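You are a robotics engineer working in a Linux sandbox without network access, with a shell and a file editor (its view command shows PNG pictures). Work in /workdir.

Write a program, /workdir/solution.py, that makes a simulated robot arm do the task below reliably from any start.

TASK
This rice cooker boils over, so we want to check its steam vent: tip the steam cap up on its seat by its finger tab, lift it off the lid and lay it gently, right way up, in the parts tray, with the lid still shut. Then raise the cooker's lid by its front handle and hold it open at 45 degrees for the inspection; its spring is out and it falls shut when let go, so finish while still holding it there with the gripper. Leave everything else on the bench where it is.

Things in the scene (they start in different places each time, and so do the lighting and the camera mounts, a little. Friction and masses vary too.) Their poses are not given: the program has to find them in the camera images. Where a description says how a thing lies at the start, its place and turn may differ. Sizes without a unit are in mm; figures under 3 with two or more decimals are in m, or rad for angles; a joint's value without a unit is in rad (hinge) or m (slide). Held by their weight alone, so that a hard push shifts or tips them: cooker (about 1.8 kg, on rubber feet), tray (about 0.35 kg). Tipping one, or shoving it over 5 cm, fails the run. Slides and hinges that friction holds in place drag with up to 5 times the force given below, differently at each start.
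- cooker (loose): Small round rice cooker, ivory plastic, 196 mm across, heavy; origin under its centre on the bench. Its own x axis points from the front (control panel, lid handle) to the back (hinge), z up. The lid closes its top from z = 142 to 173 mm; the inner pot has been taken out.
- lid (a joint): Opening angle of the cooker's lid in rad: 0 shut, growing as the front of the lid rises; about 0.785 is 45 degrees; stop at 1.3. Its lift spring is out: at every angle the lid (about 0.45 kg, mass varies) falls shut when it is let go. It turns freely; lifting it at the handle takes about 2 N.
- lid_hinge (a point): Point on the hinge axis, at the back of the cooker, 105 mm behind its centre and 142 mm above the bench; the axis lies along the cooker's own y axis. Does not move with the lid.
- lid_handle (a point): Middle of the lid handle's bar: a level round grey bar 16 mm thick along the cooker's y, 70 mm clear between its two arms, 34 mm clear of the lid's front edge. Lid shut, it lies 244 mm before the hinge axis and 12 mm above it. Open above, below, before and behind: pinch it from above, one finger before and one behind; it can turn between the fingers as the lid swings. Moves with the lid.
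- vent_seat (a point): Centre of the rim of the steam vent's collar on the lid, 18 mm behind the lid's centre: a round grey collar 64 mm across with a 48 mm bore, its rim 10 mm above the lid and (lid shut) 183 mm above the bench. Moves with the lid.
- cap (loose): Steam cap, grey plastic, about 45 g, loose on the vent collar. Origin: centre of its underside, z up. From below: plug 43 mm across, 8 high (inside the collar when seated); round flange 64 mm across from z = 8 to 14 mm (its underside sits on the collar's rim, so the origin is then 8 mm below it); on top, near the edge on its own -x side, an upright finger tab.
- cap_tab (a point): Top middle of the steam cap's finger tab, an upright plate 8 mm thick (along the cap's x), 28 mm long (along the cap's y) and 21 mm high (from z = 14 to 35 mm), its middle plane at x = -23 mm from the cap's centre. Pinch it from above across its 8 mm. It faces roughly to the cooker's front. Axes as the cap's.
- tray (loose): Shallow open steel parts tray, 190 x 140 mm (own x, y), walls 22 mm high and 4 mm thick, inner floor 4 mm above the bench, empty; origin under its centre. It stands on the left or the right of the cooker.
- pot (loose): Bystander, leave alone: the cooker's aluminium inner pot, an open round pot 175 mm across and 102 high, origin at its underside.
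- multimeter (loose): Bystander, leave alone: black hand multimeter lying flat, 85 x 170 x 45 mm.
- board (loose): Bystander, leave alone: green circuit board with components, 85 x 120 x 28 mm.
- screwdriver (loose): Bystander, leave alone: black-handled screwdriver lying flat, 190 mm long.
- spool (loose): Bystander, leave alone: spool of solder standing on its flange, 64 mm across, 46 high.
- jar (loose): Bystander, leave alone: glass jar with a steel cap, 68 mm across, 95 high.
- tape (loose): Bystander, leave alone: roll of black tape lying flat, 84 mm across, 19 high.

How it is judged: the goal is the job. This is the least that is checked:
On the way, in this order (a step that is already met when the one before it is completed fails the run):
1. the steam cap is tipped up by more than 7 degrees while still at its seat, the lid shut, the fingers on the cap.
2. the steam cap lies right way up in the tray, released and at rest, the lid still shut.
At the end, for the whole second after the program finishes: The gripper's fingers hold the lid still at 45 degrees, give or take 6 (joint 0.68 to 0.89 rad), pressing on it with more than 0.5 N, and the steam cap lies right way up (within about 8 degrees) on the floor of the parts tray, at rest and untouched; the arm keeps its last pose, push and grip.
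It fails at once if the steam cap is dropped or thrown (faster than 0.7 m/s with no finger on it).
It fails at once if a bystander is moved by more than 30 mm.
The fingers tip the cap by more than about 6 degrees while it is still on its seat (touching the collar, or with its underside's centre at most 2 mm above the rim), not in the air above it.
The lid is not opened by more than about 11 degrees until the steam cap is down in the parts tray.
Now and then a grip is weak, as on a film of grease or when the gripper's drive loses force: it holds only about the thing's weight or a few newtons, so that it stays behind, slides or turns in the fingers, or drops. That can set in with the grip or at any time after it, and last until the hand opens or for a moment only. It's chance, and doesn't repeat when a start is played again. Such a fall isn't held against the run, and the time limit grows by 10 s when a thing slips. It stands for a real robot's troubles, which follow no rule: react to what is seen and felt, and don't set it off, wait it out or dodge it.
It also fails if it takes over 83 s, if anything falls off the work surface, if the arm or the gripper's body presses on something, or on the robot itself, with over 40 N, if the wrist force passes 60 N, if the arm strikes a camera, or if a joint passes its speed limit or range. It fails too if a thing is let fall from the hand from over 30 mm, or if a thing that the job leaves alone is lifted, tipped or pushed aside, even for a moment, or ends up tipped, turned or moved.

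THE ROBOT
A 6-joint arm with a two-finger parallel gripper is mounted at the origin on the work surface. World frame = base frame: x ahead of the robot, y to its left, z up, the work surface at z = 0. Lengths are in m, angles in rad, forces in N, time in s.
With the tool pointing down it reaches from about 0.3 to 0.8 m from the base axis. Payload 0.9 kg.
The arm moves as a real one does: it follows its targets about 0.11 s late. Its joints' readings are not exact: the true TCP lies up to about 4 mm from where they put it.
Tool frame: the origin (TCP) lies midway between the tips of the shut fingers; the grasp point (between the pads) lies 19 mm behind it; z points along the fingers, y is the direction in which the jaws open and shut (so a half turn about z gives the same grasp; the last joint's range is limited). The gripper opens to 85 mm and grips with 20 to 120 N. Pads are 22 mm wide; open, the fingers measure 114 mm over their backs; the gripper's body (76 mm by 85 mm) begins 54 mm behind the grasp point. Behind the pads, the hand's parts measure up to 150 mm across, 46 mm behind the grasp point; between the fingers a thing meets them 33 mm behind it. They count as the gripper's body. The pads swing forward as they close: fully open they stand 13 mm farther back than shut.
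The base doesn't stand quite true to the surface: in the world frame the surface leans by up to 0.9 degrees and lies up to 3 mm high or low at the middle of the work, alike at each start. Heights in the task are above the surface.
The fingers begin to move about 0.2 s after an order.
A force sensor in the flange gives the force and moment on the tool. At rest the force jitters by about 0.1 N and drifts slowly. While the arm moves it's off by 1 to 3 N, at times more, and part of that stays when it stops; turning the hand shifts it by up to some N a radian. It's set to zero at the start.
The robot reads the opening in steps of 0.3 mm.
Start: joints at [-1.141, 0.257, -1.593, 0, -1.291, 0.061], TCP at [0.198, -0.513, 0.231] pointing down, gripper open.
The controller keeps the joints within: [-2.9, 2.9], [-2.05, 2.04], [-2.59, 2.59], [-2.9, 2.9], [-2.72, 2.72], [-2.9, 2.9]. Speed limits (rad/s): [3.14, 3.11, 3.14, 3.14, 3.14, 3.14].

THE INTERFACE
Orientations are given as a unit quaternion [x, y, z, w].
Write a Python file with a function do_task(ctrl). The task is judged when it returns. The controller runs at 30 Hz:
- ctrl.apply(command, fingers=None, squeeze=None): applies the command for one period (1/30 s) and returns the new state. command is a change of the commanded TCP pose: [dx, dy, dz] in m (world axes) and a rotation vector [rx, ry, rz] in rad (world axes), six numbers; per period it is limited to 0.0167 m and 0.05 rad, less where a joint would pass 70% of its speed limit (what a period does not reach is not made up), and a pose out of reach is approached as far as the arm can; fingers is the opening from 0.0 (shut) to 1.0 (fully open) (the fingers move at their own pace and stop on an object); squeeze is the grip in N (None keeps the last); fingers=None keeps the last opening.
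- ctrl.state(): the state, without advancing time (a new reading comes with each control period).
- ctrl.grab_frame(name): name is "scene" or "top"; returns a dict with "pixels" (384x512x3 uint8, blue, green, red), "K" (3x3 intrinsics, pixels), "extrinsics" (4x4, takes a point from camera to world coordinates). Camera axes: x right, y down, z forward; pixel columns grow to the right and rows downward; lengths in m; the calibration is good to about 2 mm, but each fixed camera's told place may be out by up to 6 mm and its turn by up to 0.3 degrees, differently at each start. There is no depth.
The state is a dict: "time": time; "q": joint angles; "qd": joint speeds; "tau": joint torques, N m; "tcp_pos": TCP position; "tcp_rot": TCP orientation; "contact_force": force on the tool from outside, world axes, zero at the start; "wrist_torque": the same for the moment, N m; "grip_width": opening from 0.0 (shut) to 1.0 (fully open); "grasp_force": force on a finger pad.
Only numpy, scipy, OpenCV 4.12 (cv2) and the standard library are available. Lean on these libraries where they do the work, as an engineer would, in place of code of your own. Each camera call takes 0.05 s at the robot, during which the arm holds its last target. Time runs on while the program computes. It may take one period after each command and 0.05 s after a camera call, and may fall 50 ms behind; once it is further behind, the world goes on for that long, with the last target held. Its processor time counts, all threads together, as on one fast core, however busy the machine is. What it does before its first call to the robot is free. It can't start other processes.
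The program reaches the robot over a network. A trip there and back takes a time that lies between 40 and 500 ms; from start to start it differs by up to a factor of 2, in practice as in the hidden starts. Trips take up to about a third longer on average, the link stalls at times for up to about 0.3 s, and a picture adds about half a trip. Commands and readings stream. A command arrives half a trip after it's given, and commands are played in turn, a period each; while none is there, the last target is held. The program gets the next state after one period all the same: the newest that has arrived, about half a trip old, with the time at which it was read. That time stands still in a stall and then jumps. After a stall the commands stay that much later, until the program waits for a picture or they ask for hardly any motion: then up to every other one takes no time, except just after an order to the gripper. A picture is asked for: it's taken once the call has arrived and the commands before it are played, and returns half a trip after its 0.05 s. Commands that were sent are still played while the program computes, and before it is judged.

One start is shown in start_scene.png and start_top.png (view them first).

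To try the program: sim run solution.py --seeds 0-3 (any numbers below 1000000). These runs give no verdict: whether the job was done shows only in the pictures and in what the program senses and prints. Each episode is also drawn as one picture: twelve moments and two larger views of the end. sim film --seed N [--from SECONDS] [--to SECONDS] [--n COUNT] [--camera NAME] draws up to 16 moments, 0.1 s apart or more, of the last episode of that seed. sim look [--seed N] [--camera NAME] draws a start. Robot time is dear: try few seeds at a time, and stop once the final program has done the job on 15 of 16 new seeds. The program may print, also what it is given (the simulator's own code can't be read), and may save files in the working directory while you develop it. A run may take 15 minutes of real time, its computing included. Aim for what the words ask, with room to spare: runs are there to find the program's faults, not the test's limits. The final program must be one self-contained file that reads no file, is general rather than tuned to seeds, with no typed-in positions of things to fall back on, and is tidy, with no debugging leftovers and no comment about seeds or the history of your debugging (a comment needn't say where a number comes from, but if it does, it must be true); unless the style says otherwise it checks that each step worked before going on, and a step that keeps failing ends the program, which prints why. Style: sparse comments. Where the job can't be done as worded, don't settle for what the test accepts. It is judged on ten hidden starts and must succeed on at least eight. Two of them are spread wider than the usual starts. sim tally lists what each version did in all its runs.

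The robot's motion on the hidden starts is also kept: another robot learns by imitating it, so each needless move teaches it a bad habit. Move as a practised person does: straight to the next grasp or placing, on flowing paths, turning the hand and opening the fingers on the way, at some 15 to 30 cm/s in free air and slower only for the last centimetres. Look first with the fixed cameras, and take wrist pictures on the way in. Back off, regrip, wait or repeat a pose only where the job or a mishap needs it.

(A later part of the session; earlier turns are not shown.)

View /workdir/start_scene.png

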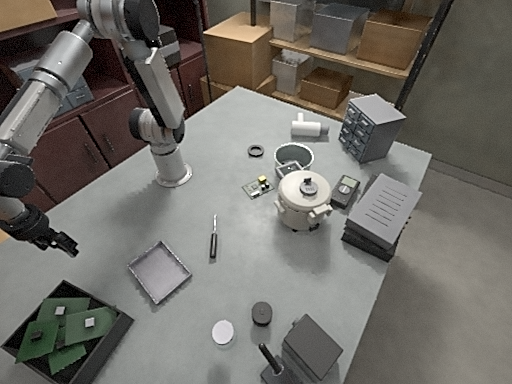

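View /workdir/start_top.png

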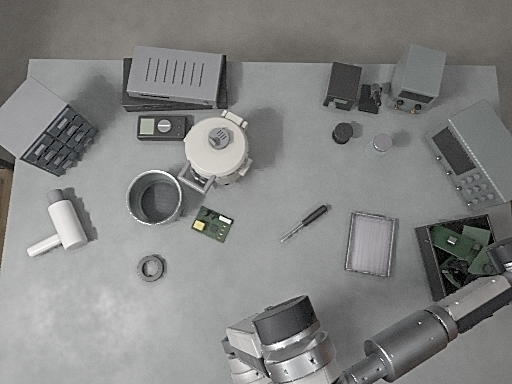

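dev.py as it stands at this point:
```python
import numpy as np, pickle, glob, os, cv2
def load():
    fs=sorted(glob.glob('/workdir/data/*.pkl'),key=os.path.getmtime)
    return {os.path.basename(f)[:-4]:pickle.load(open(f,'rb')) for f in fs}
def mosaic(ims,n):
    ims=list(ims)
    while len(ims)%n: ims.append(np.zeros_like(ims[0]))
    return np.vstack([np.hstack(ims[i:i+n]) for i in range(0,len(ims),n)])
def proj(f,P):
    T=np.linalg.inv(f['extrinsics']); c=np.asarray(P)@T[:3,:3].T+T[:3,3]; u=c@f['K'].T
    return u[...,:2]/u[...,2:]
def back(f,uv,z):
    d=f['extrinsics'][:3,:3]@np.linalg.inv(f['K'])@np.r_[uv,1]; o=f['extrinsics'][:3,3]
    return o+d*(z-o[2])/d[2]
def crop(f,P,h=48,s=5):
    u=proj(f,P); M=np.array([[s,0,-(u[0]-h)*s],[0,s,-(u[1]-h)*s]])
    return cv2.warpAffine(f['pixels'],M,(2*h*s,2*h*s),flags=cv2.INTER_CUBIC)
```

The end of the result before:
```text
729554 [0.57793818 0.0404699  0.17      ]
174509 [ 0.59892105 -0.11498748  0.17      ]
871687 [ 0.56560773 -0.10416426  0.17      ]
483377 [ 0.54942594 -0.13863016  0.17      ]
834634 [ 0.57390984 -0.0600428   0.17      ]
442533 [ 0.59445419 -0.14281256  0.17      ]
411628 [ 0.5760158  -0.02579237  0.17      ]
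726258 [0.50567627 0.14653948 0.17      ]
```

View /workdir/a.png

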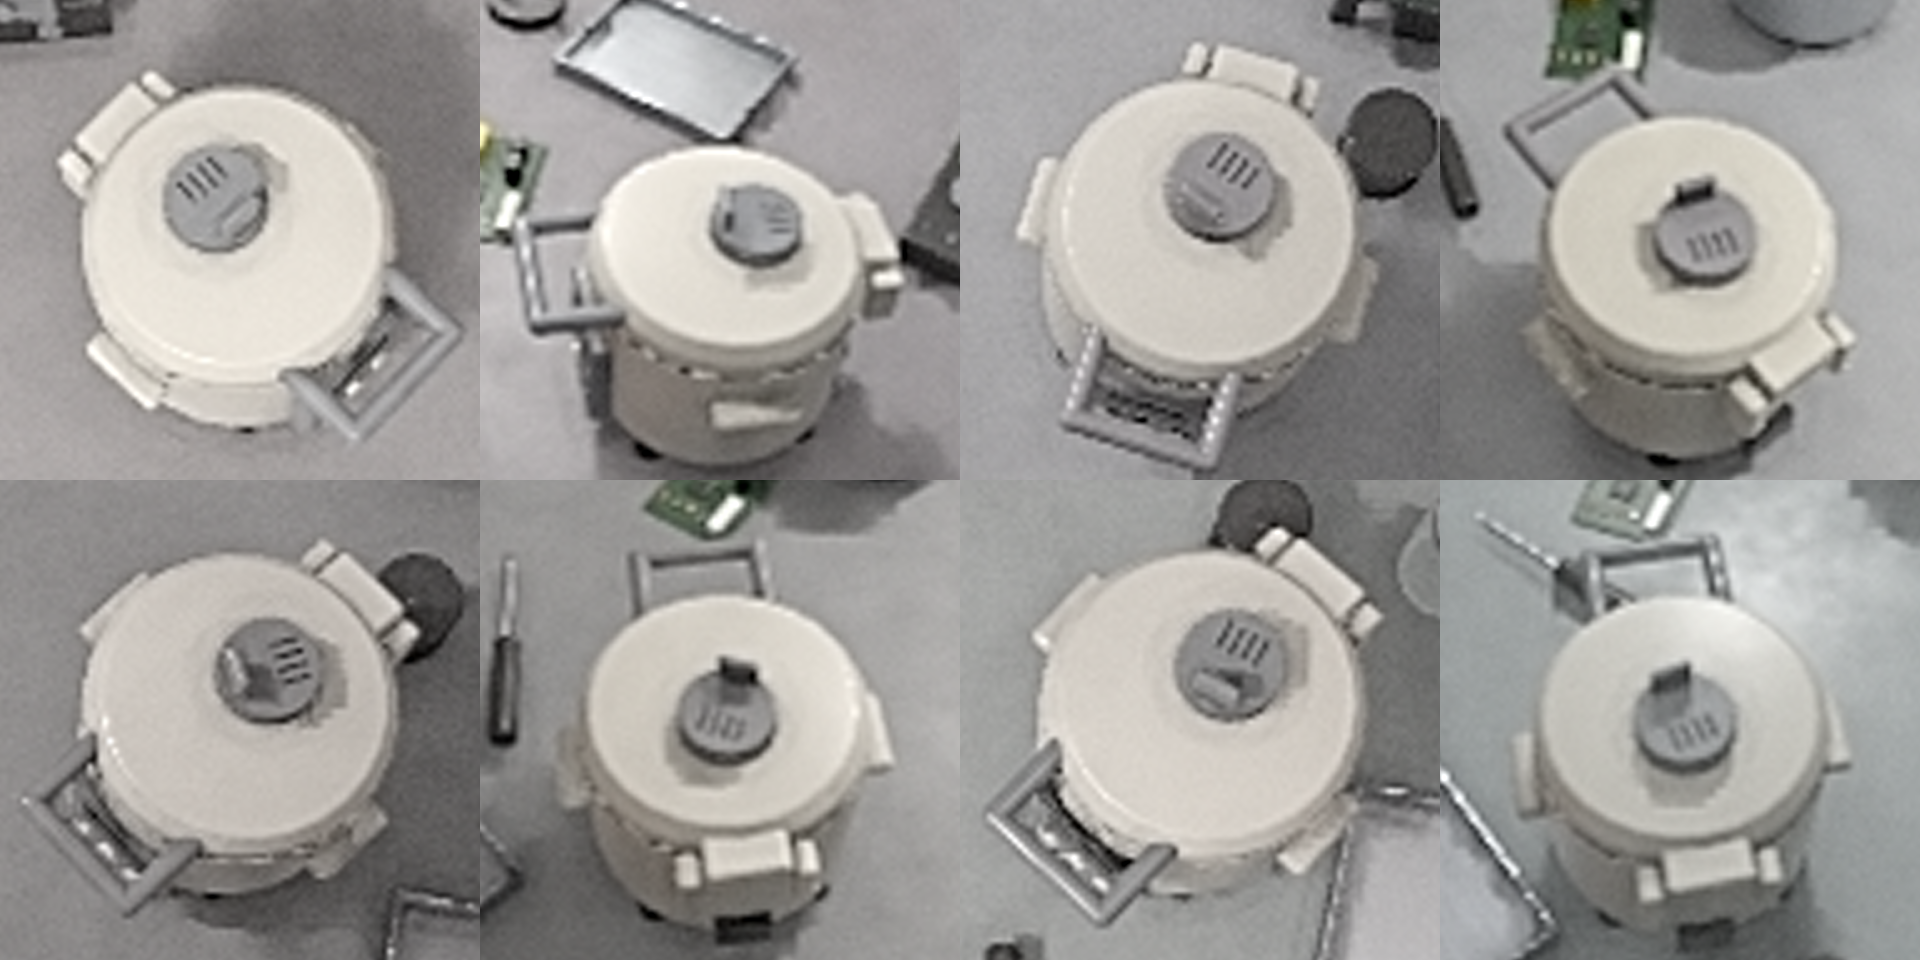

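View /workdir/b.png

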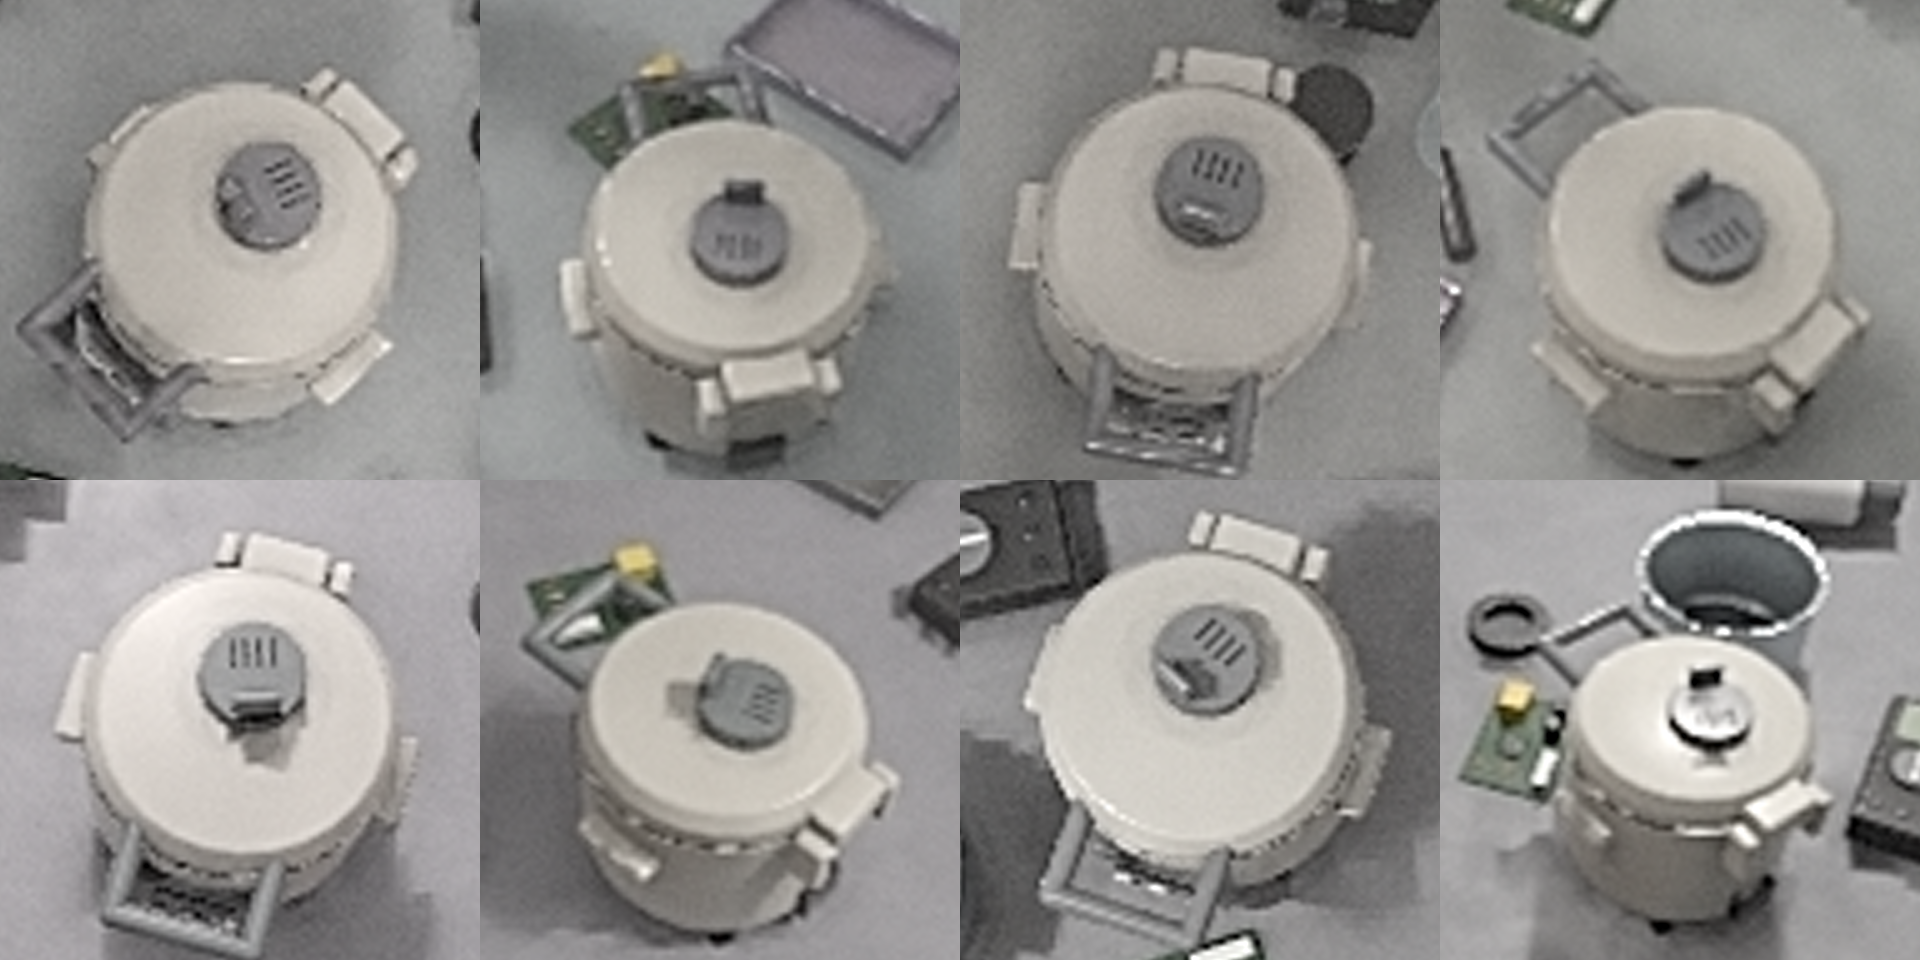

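```bash
cd /workdir; cat > t1.py <<'E'
from dev import *
D=load()
def rect(f,img,z,c,yaw,hx,hy,res):
    xs=np.arange(-hx,hx+1e-9,res);ys=np.arange(-hy,hy+1e-9,res)
    X,Y=np.meshgrid(xs,ys[::-1]);cs,sn=np.cos(yaw),np.sin(yaw)
    P=np.stack([c[0]+cs*X-sn*Y,c[1]+sn*X+cs*Y,X*0+z],-1)
    u=proj(f,P).astype('f4');return cv2.remap(img,u[...,0],u[...,1],cv2.INTER_CUBIC)
def tmpl(yaw,res,h):
    xs=np.arange(-h,h+1e-9,res);X,Y=np.meshgrid(xs,xs[::-1]);cs,sn=np.cos(yaw),np.sin(yaw)
    x=cs*X+sn*Y;y=-sn*X+cs*Y
    t=(np.hypot(x,y)<.097)|((x>0)&(x<.115)&(abs(y)<.04));t=t*1.;t[np.hypot(x-.023,y)<.033]=0
    return t.astype('f4')
ims=[];out={}
for k,(s,fr) in D.items():
    f=fr[0]['top'];im=f['pixels'].astype('f4');iv=im.mean(2)+3*(im[...,2]-im[...,0])
    R=rect(f,iv,.168,(.55,0),0,.4,.5,.002)
    best=max((cv2.minMaxLoc(cv2.matchTemplate(R,tmpl(y,.002,.13),cv2.TM_CCOEFF_NORMED))[1::2]+(y,) for y in np.radians(np.arange(-90,90,2))))
    c=(.55-.4+.13+best[1][0]*.002,.5-.13-best[1][1]*.002);print(k,best[0],c,np.degrees(best[2]));out[k]=(*c,best[2])
    ims.append(rect(f,f['pixels'],.158,c,best[2],.16,.12,.0007))
cv2.imwrite('a.png',mosaic(ims+[np.mean(ims,0).astype('u1')],3))
pickle.dump(out,open('rough.pk','wb'))
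E
python3 t1.py
```

View /workdir/a.png

```text
729554 0.8272654414176941 (0.5760000000000001, 0.04199999999999998) 44.0
174509 0.7859945297241211 (0.6060000000000001, -0.10999999999999999) -28.0
871687 0.8384061455726624 (0.5740000000000001, -0.10200000000000004) -46.0
483377 0.8143354058265686 (0.558, -0.138) -44.0
834634 0.800531804561615 (0.5760000000000001, -0.06) -42.0
442533 0.7917386293411255 (0.5940000000000001, -0.14) -10.0
411628 0.7177132964134216 (0.5740000000000001, -0.026000000000000023) -10.0
726258 0.8569493293762207 (0.514, 0.146) -20.0
```

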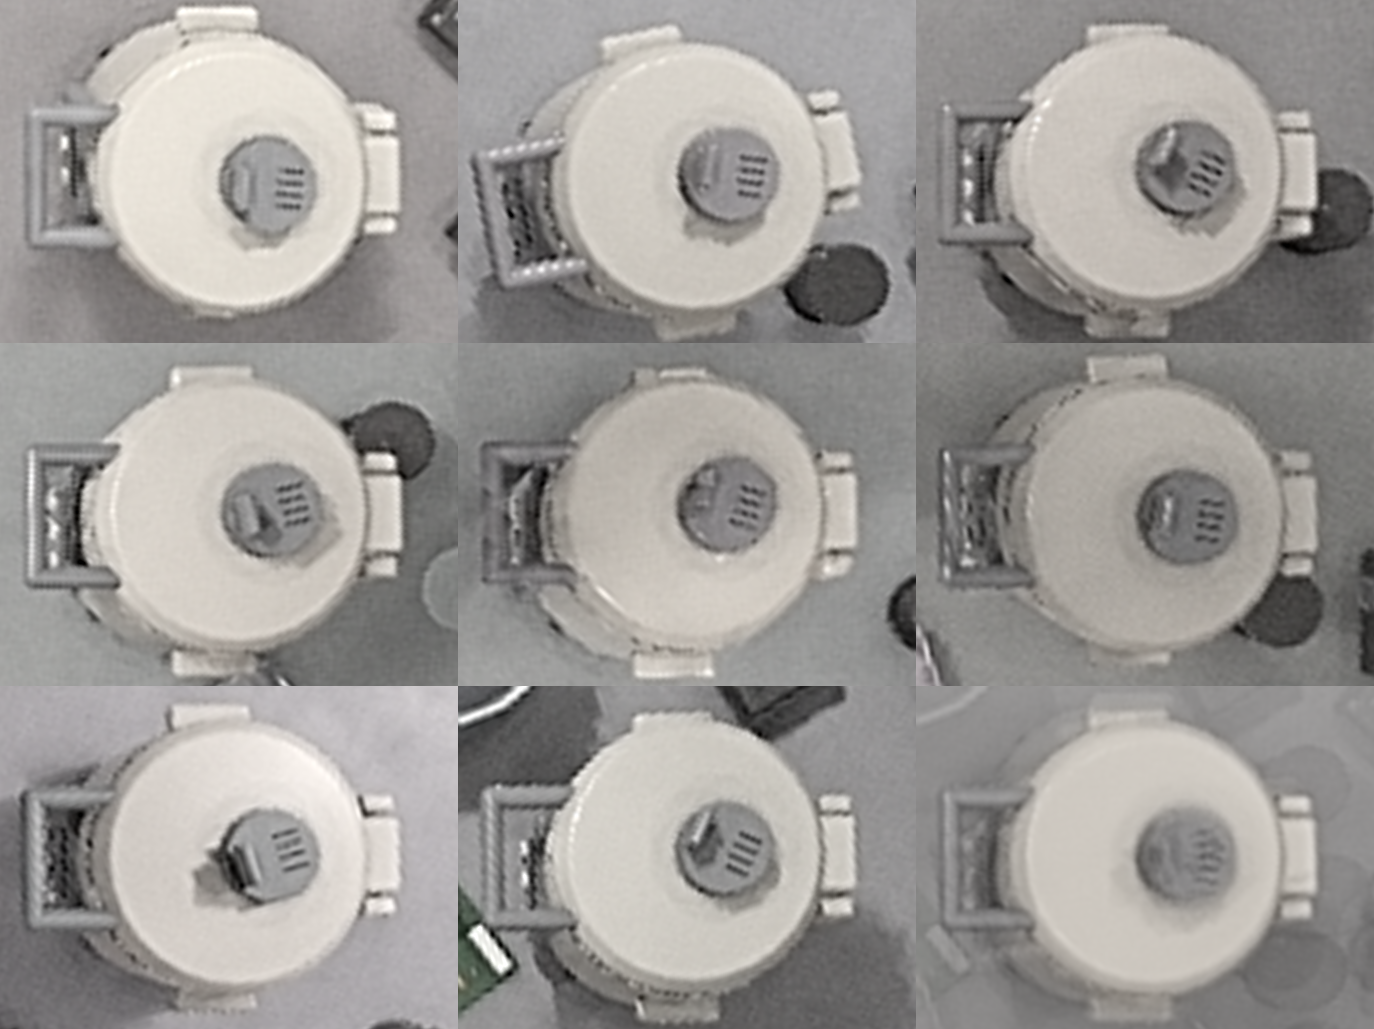

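```bash
cd /workdir; cat > t2.py <<'E'
from dev import *
from scipy.optimize import minimize
from scipy.ndimage import map_coordinates, gaussian_filter
D=load();rough=pickle.load(open('rough.pk','rb'))
def place(p,P):
    c,s=np.cos(p[2]),np.sin(p[2]);return P@np.array([[c,s,0],[-s,c,0],[0,0,1]])+[p[0],p[1],0]
def ring(x,r,z,n=72):
    a=np.arange(n)*2*np.pi/n;return np.c_[x+r*np.cos(a),r*np.sin(a),a*0+z]
def hull(f,p,P):
    u=proj(f,place(p,P));i=cv2.convexHull(u.astype('f4'),returnPoints=False)[:,0];u=u[i]
    t=np.roll(u,-1,0)-np.roll(u,1,0);n=np.c_[t[:,1],-t[:,0]];n/=np.linalg.norm(n,axis=1)[:,None]
    return P[i],n
def rod(f,p,a,b,r,n):
    a,b=np.array(a),np.array(b);eye=f['extrinsics'][:3,3]-[p[0],p[1],0];eye=place((0,0,-p[2]),eye)
    s=np.cross(b-a,eye-a);s/=np.linalg.norm(s);L=np.linspace(a,b,n);out=[]
    for k in(1,-1):
        P=L+k*r*s;u=proj(f,place(p,P));t=u[-1]-u[0];nn=np.array([t[1],-t[0]])/np.linalg.norm(t)
        nn*=np.sign(nn@(proj(f,place(p,P[0]+k*s*.001))-u[0]));out.append((P,np.tile(nn,(n,1))))
    return out
G=dict(r1=.098,z1=.158,r2=.088,rc=.032,xc=.018,hx=.120,hz=.156,ky=.045,kz=.15,ay=.042,ar=.007,bx=-.139,br=.008)
def model(f,p,g):
    E=[]
    P,n=hull(f,p,np.vstack([ring(0,g['r1'],.144),ring(0,g['r1'],g['z1']),ring(0,g['r2'],.173)]))
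    m=(P[:,2]>.15)&~((P[:,0]>0)&(abs(P[:,1])<.05));E.append((P[m],n[m],-1))
    P,n=hull(f,p,np.vstack([ring(g['xc'],g['rc'],.176,48),ring(g['xc'],g['rc'],.189,48)]))
    m=P[:,0]>g['xc']-.02;E.append((P[m],n[m],1))
    for P,n in rod(f,p,(g['bx'],-.033,.154),(g['bx'],.033,.154),g['br'],12):E.append((P,n,0))
    for y in(1,-1):
        for P,n in rod(f,p,(-.13,y*g['ay'],.154),(-.095,y*g['ay'],.154),g['ar'],7):E.append((P,n,0))
    if f['K'][0,0]>300:
        E.append((*rod(f,p,(g['hx']-1e-4,-.025,g['hz']),(g['hx']-1e-4,.025,g['hz']),1e-4,10)[1],0))
        for y in (1,-1): E.append((*rod(f,p,(.098,y*g['ky'],g['kz']),(.114,y*g['ky'],g['kz']),1e-4,4)[1],0))
    return np.vstack([e[0] for e in E]),np.vstack([e[1] for e in E]),np.concatenate([np.full(len(e[0]),e[2]) for e in E])
def grads(f,s):
    g=f['pixels'].astype('f4').mean(2);return gaussian_filter(g,s,order=(0,1)),gaussian_filter(g,s,order=(1,0))
def score(f,gr,p,M):
    P,n,s=M;u=proj(f,place(p,P)).T[::-1]
    d=map_coordinates(gr[0],u,order=1)*n[:,0]+map_coordinates(gr[1],u,order=1)*n[:,1]
    d=np.where(s==0,abs(d),d*s);return np.arcsinh(d/5).mean()
def fit(f,p,g,sig=(2,1.2,.7)):
    p=np.array(p)
    for s in sig:
        gr=grads(f,s);M=model(f,p,g)
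        r=minimize(lambda q:-score(f,gr,q,M),p,method='Nelder-Mead',options=dict(initial_simplex=p+np.vstack([[0,0,0],np.diag([.003,.003,.05])])*s,xatol=1e-4,fatol=1e-4));p=r.x
    return p,-r.fun
if __name__=='__main__':
  F=[];Ps=[]
  for k,(s,fr) in D.items():
    p,_=fit(fr[0]['top'],rough[k],G);q,_=fit(fr[0]['scene'],p,G)
    F+=[fr[0]['top'],fr[0]['scene']];Ps+=[p,q]
  GR=[grads(f,.7) for f in F]
  for it in range(3):
    for key in G:
        vs=G[key]+np.arange(-4,4.1,.5)*.001
        G[key]=round(vs[np.argmax([sum(score(f,gr,p,model(f,p,{**G,key:v})) for f,gr,p in zip(F,GR,Ps)) for v in vs])],4)
    Ps=[fit(f,p,G,(1.2,.7))[0] for f,p in zip(F,Ps)];print({k:float(v) for k,v in G.items()})
  ims=[]
  for i,(f,p) in enumerate(zip(F,Ps)):
    if i%2: print(np.round(Ps[i-1]*[1e3,1e3,57.3],1),np.round((p-Ps[i-1])*[1e3,1e3,57.3],1))
    C=np.r_[p[:2],.15];im=crop(f,C,48,5);u=(proj(f,place(p,model(f,p,G)[0]))-proj(f,C)+48)*5
    for x in u:cv2.circle(im,tuple(np.round(x).astype(int).tolist()),1,(0,0,255),-1)
    ims.append(im)
  cv2.imwrite('a.png',mosaic(ims,4));pickle.dump(Ps,open('fine.pk','wb'))
E
python3 t2.py
```

View /workdir/a.png

```text
{'r1': 0.094, 'z1': 0.154, 'r2': 0.088, 'rc': 0.0325, 'xc': 0.018, 'hx': 0.118, 'hz': 0.157, 'ky': 0.0435, 'kz': 0.1495, 'ay': 0.0425, 'ar': 0.0055, 'bx': -0.139, 'br': 0.008}
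{'r1': 0.09, 'z1': 0.15, 'r2': 0.0875, 'rc': 0.033, 'xc': 0.0175, 'hx': 0.117, 'hz': 0.1565, 'ky': 0.043, 'kz': 0.148, 'ay': 0.043, 'ar': 0.005, 'bx': -0.139, 'br': 0.008}
{'r1': 0.094, 'z1': 0.15, 'r2': 0.0875, 'rc': 0.033, 'xc': 0.0175, 'hx': 0.1165, 'hz': 0.157, 'ky': 0.043, 'kz': 0.147, 'ay': 0.043, 'ar': 0.005, 'bx': -0.139, 'br': 0.0075}
[580.4  40.3  43.9] [  7.5 -13.6   0.8]
[ 604.7 -117.8  -17.4] [-1.2  2.3  2.2]
[ 575.4 -107.8  -44.4] [-8.7  4.6  0.4]
[ 562.2 -142.   -44.5] [-10.9   0.3   0.9]
[578.5 -61.1 -41.2] [ 1.2  3.4 -0.6]
[ 596.7 -142.3   -8.8] [1.7 3.3 1.1]
[578.4 -26.6  -9.5] [-2.1  0.9  1.8]
[517.9 145.5 -20.4] [ 2.7 -5.6  2.4]
```

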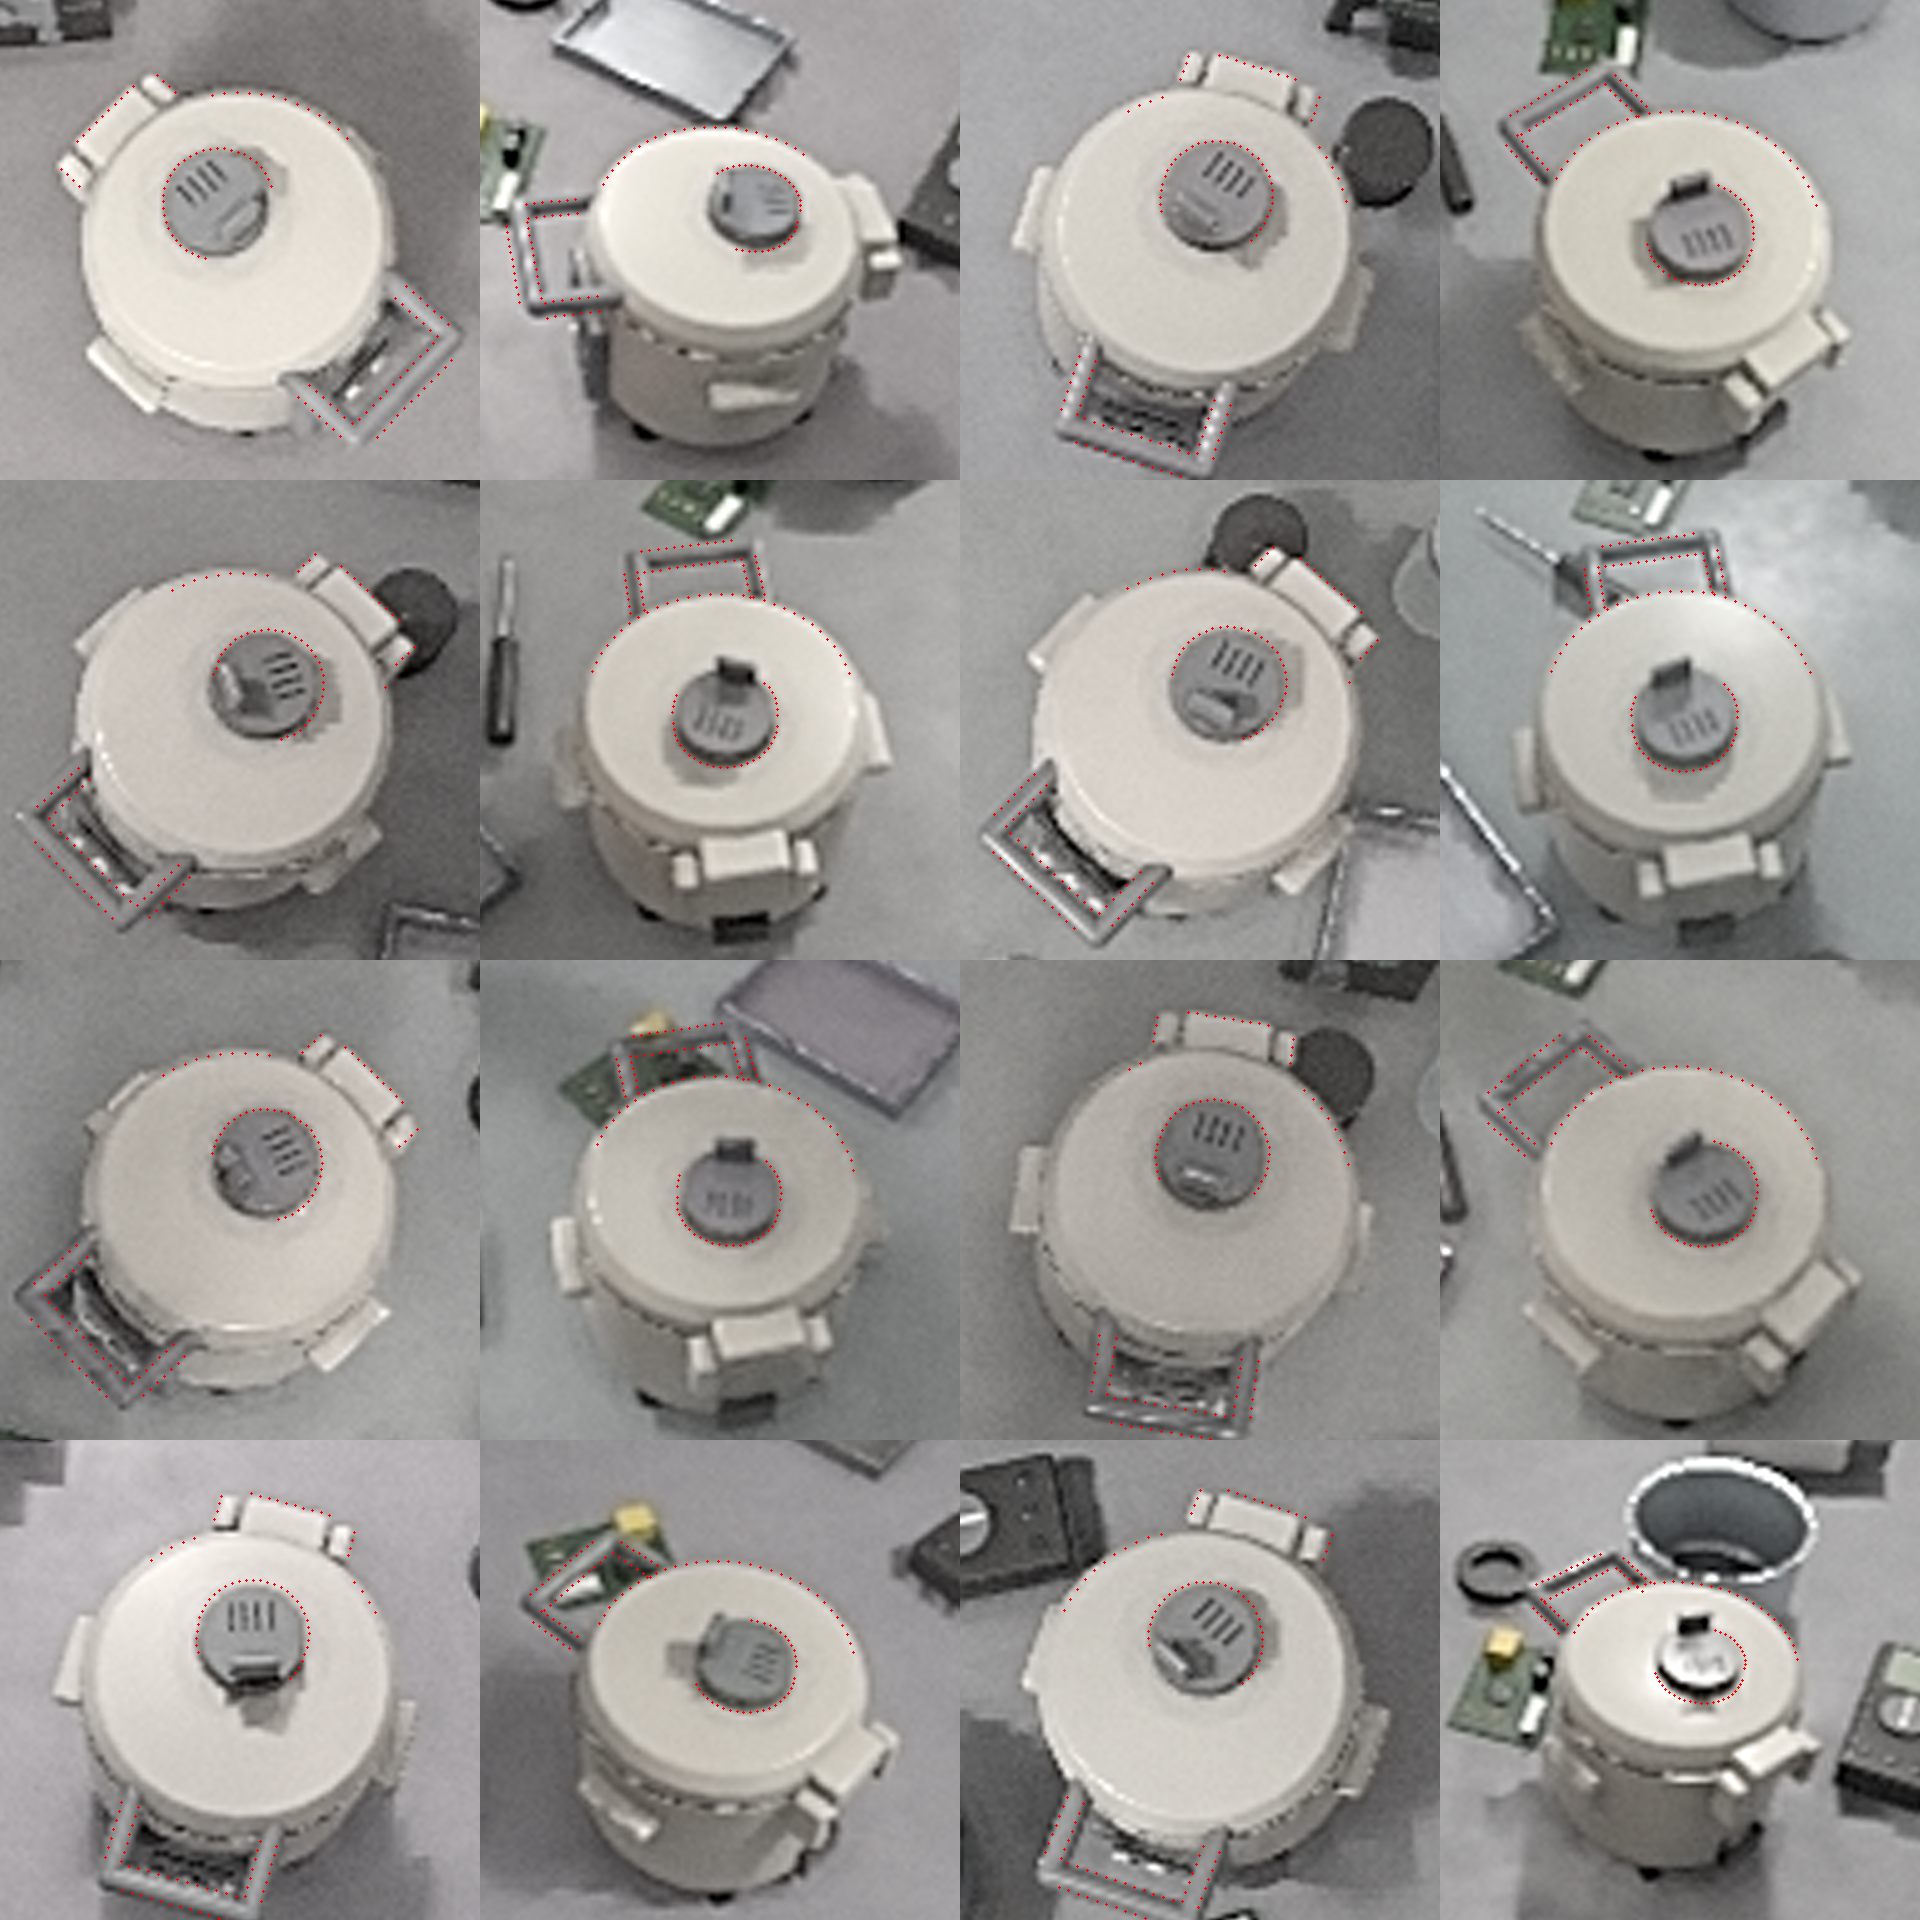

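```bash
cd /workdir; cat > t3.py <<'E'
from dev import *
from t2 import place
D=load();Ps=pickle.load(open('fine.pk','rb'))
def rect(f,img,z,c,yaw,hx,hy,res):
    xs=np.arange(-hx,hx+1e-9,res);ys=np.arange(-hy,hy+1e-9,res)
    X,Y=np.meshgrid(xs,ys[::-1]);cs,sn=np.cos(yaw),np.sin(yaw)
    P=np.stack([c[0]+cs*X-sn*Y,c[1]+sn*X+cs*Y,X*0+z],-1)
    u=proj(f,P).astype('f4');return cv2.remap(img,u[...,0],u[...,1],cv2.INTER_CUBIC)
ims=[]
for i,(k,(s,fr)) in enumerate(D.items()):
  for j,n in enumerate(('top','scene')):
    f=fr[0][n];p=Ps[2*i+j];c=place(p,np.array([.0175,0,0]));g=f['pixels'].astype('f4').mean(2)
    def sc(y):
        R=rect(f,g,.189,c,y,.04,.04,.0005);b=R[45:115,92:120].mean(1);return np.var(b-cv2.GaussianBlur(b[:,None],(1,0),sigmaX=1,sigmaY=6)[:,0])
    ys=p[2]+np.radians(np.arange(-45,46));y=ys[np.argmax([sc(y) for y in ys])];print(k,n,np.degrees(y-p[2]).round(),np.degrees(y).round())
    ims.append(rect(f,g,.189,c,y,.04,.04,.00025))
m=np.mean(ims[::2],0);m2=np.mean(ims[1::2],0)
cv2.imwrite('a.png',mosaic(ims+[(m-60)*2,(m2-60)*2],6).clip(0,255).astype('u1'))
print(np.round(m[80:241:4,190:230].mean(1)));print(np.round(m[[140,141,179,180],140:281:4].mean(0)))
E
python3 t3.py
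cat > ex1.py <<'E'
import sys;sys.path.insert(0,'/workdir')
import numpy as np,pickle
from scipy.spatial.transform import Rotation as R
def do_task(ctrl):
    s=ctrl.state();f={n:ctrl.grab_frame(n) for n in('top','scene')}
    tag="%06d"%(int(f['top']['extrinsics'][0,3]*1e8)%1000000)
    c={'729554':(.5804,.0403,43.9),'483377':(.5622,-.142,-44.5),'726258':(.5179,.1455,-20.4)}[tag]
    yaw=np.radians(c[2]);ex=np.array([np.cos(yaw),np.sin(yaw),0]);C=np.r_[c[:2],0]
    P=s['tcp_pos'].copy();Q=R.from_quat(s['tcp_rot']);log=[];pics=[(s,f)]
    RT=R.from_matrix(np.c_[np.cross(-ex,[0,0,-1]),-ex,[0,0,-1]])
    def go(p,T,g):
        nonlocal P,Q
        n=int(T*30);d=p-P;r=(RT*Q.inv()).as_rotvec();u=np.linspace(0,1,n+1);u=np.diff(u**3*(10-15*u+6*u*u))
        for k in u:
            P=P+d*k;log.append((P.copy(),ctrl.apply(np.r_[d*k,r*k],g)))
        Q=RT
        for i in range(12):log.append((P.copy(),ctrl.apply(np.zeros(6),g)))
        f={n:ctrl.grab_frame(n) for n in('top','scene')};s=ctrl.state();pics.append((s,f));print(s['time'],(s['tcp_pos']-P)*1e3,s['q'].round(2),s['contact_force'].round(2),s['grip_width'])
    go(C+[0,-.12,.25],2.5,.35)
    go(C-.005*ex+[0,0,.225],1,.35)
    go(C-.139*ex+[0,0,.19],1.2,.4)
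    pickle.dump((log,pics),open(f'/workdir/ex_{tag}.pk','wb'))
E
sim run ex1.py --seeds 0-1
```

View /workdir/a.png

```text
729554 top -6.0 38.0
729554 scene 0.0 45.0
174509 top -19.0 -36.0
174509 scene -19.0 -34.0
871687 top -27.0 -71.0
871687 scene -30.0 -74.0
483377 top 15.0 -29.0
483377 scene 17.0 -27.0
834634 top -17.0 -58.0
834634 scene -17.0 -59.0
442533 top -10.0 -19.0
442533 scene -10.0 -18.0
411628 top 17.0 7.0
411628 scene 21.0 13.0
726258 top -24.0 -44.0
726258 scene -23.0 -41.0
[144. 148. 151. 152. 145. 125. 100.  83.  88. 113. 139. 152. 146. 125.
 101.  86.  90. 112. 139. 155. 149. 125.  97.  84.  93. 117. 140. 152.
 149. 130. 103.  86.  89. 108. 130. 144. 149. 149. 148. 146. 144.]
[137. 138. 140. 141. 141. 138. 133. 126. 118. 111. 106. 101.  97.  96.
  98. 102. 104. 104. 102. 101.  99.  96.  93.  96. 103. 115. 127. 135.
 139. 142. 142. 140. 137. 135. 135. 140.]
seed 0: ran (8.84 s)
  peaks (forces smoothed over 0.04 s; joint_speed as a share of its limit): {'wrist_N': 0.76, 'joint_speed': 0.44}
  printed:
    3.6833 [ 0.03372073 -0.41863834  0.55670719] [-0.38  0.41 -1.35 -0.   -1.38  1.97] [ 6.3  -6.   -0.29] 0.35040983606557374
    5.5083 [ 0.15570262 -0.31235984  0.68201563] [-0.18  0.32 -1.52 -0.   -1.3   2.16] [ 6.23 -6.45 -0.33] 0.35040983606557374
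    7.5 [ 0.04996495 -0.47584775  0.47805804] [-0.02  0.09 -1.88 -0.   -1.17  2.32] [ 6.78 -6.61 -0.39] 0.40046838407494145
seed 1: ran (8.72 s)
  peaks (forces smoothed over 0.04 s; joint_speed as a share of its limit): {'wrist_N': 0.79, 'joint_speed': 0.28}
  printed:
    3.6083 [ 0.10147478 -0.24383616  0.55594821] [-0.08  0.33 -1.46 -0.   -1.35  0.73] [1.5  2.64 0.09] 0.35040983606557374
    5.4 [ 0.12619568 -0.29510666  0.6275149 ] [ 0.12  0.33 -1.52 -0.   -1.3   0.93] [1.91 2.32 1.03] 0.35040983606557374
    7.375 [ 0.18058187 -0.20220205  0.60002248] [-0.05  0.14 -1.83 -0.   -1.17  0.76] [1.78 2.26 0.16] 0.40046838407494145
seed 0 drawn, picture: /workdir/pics/film_10_0.png
seed 1 drawn, picture: /workdir/pics/film_10_1.png
2 run
```

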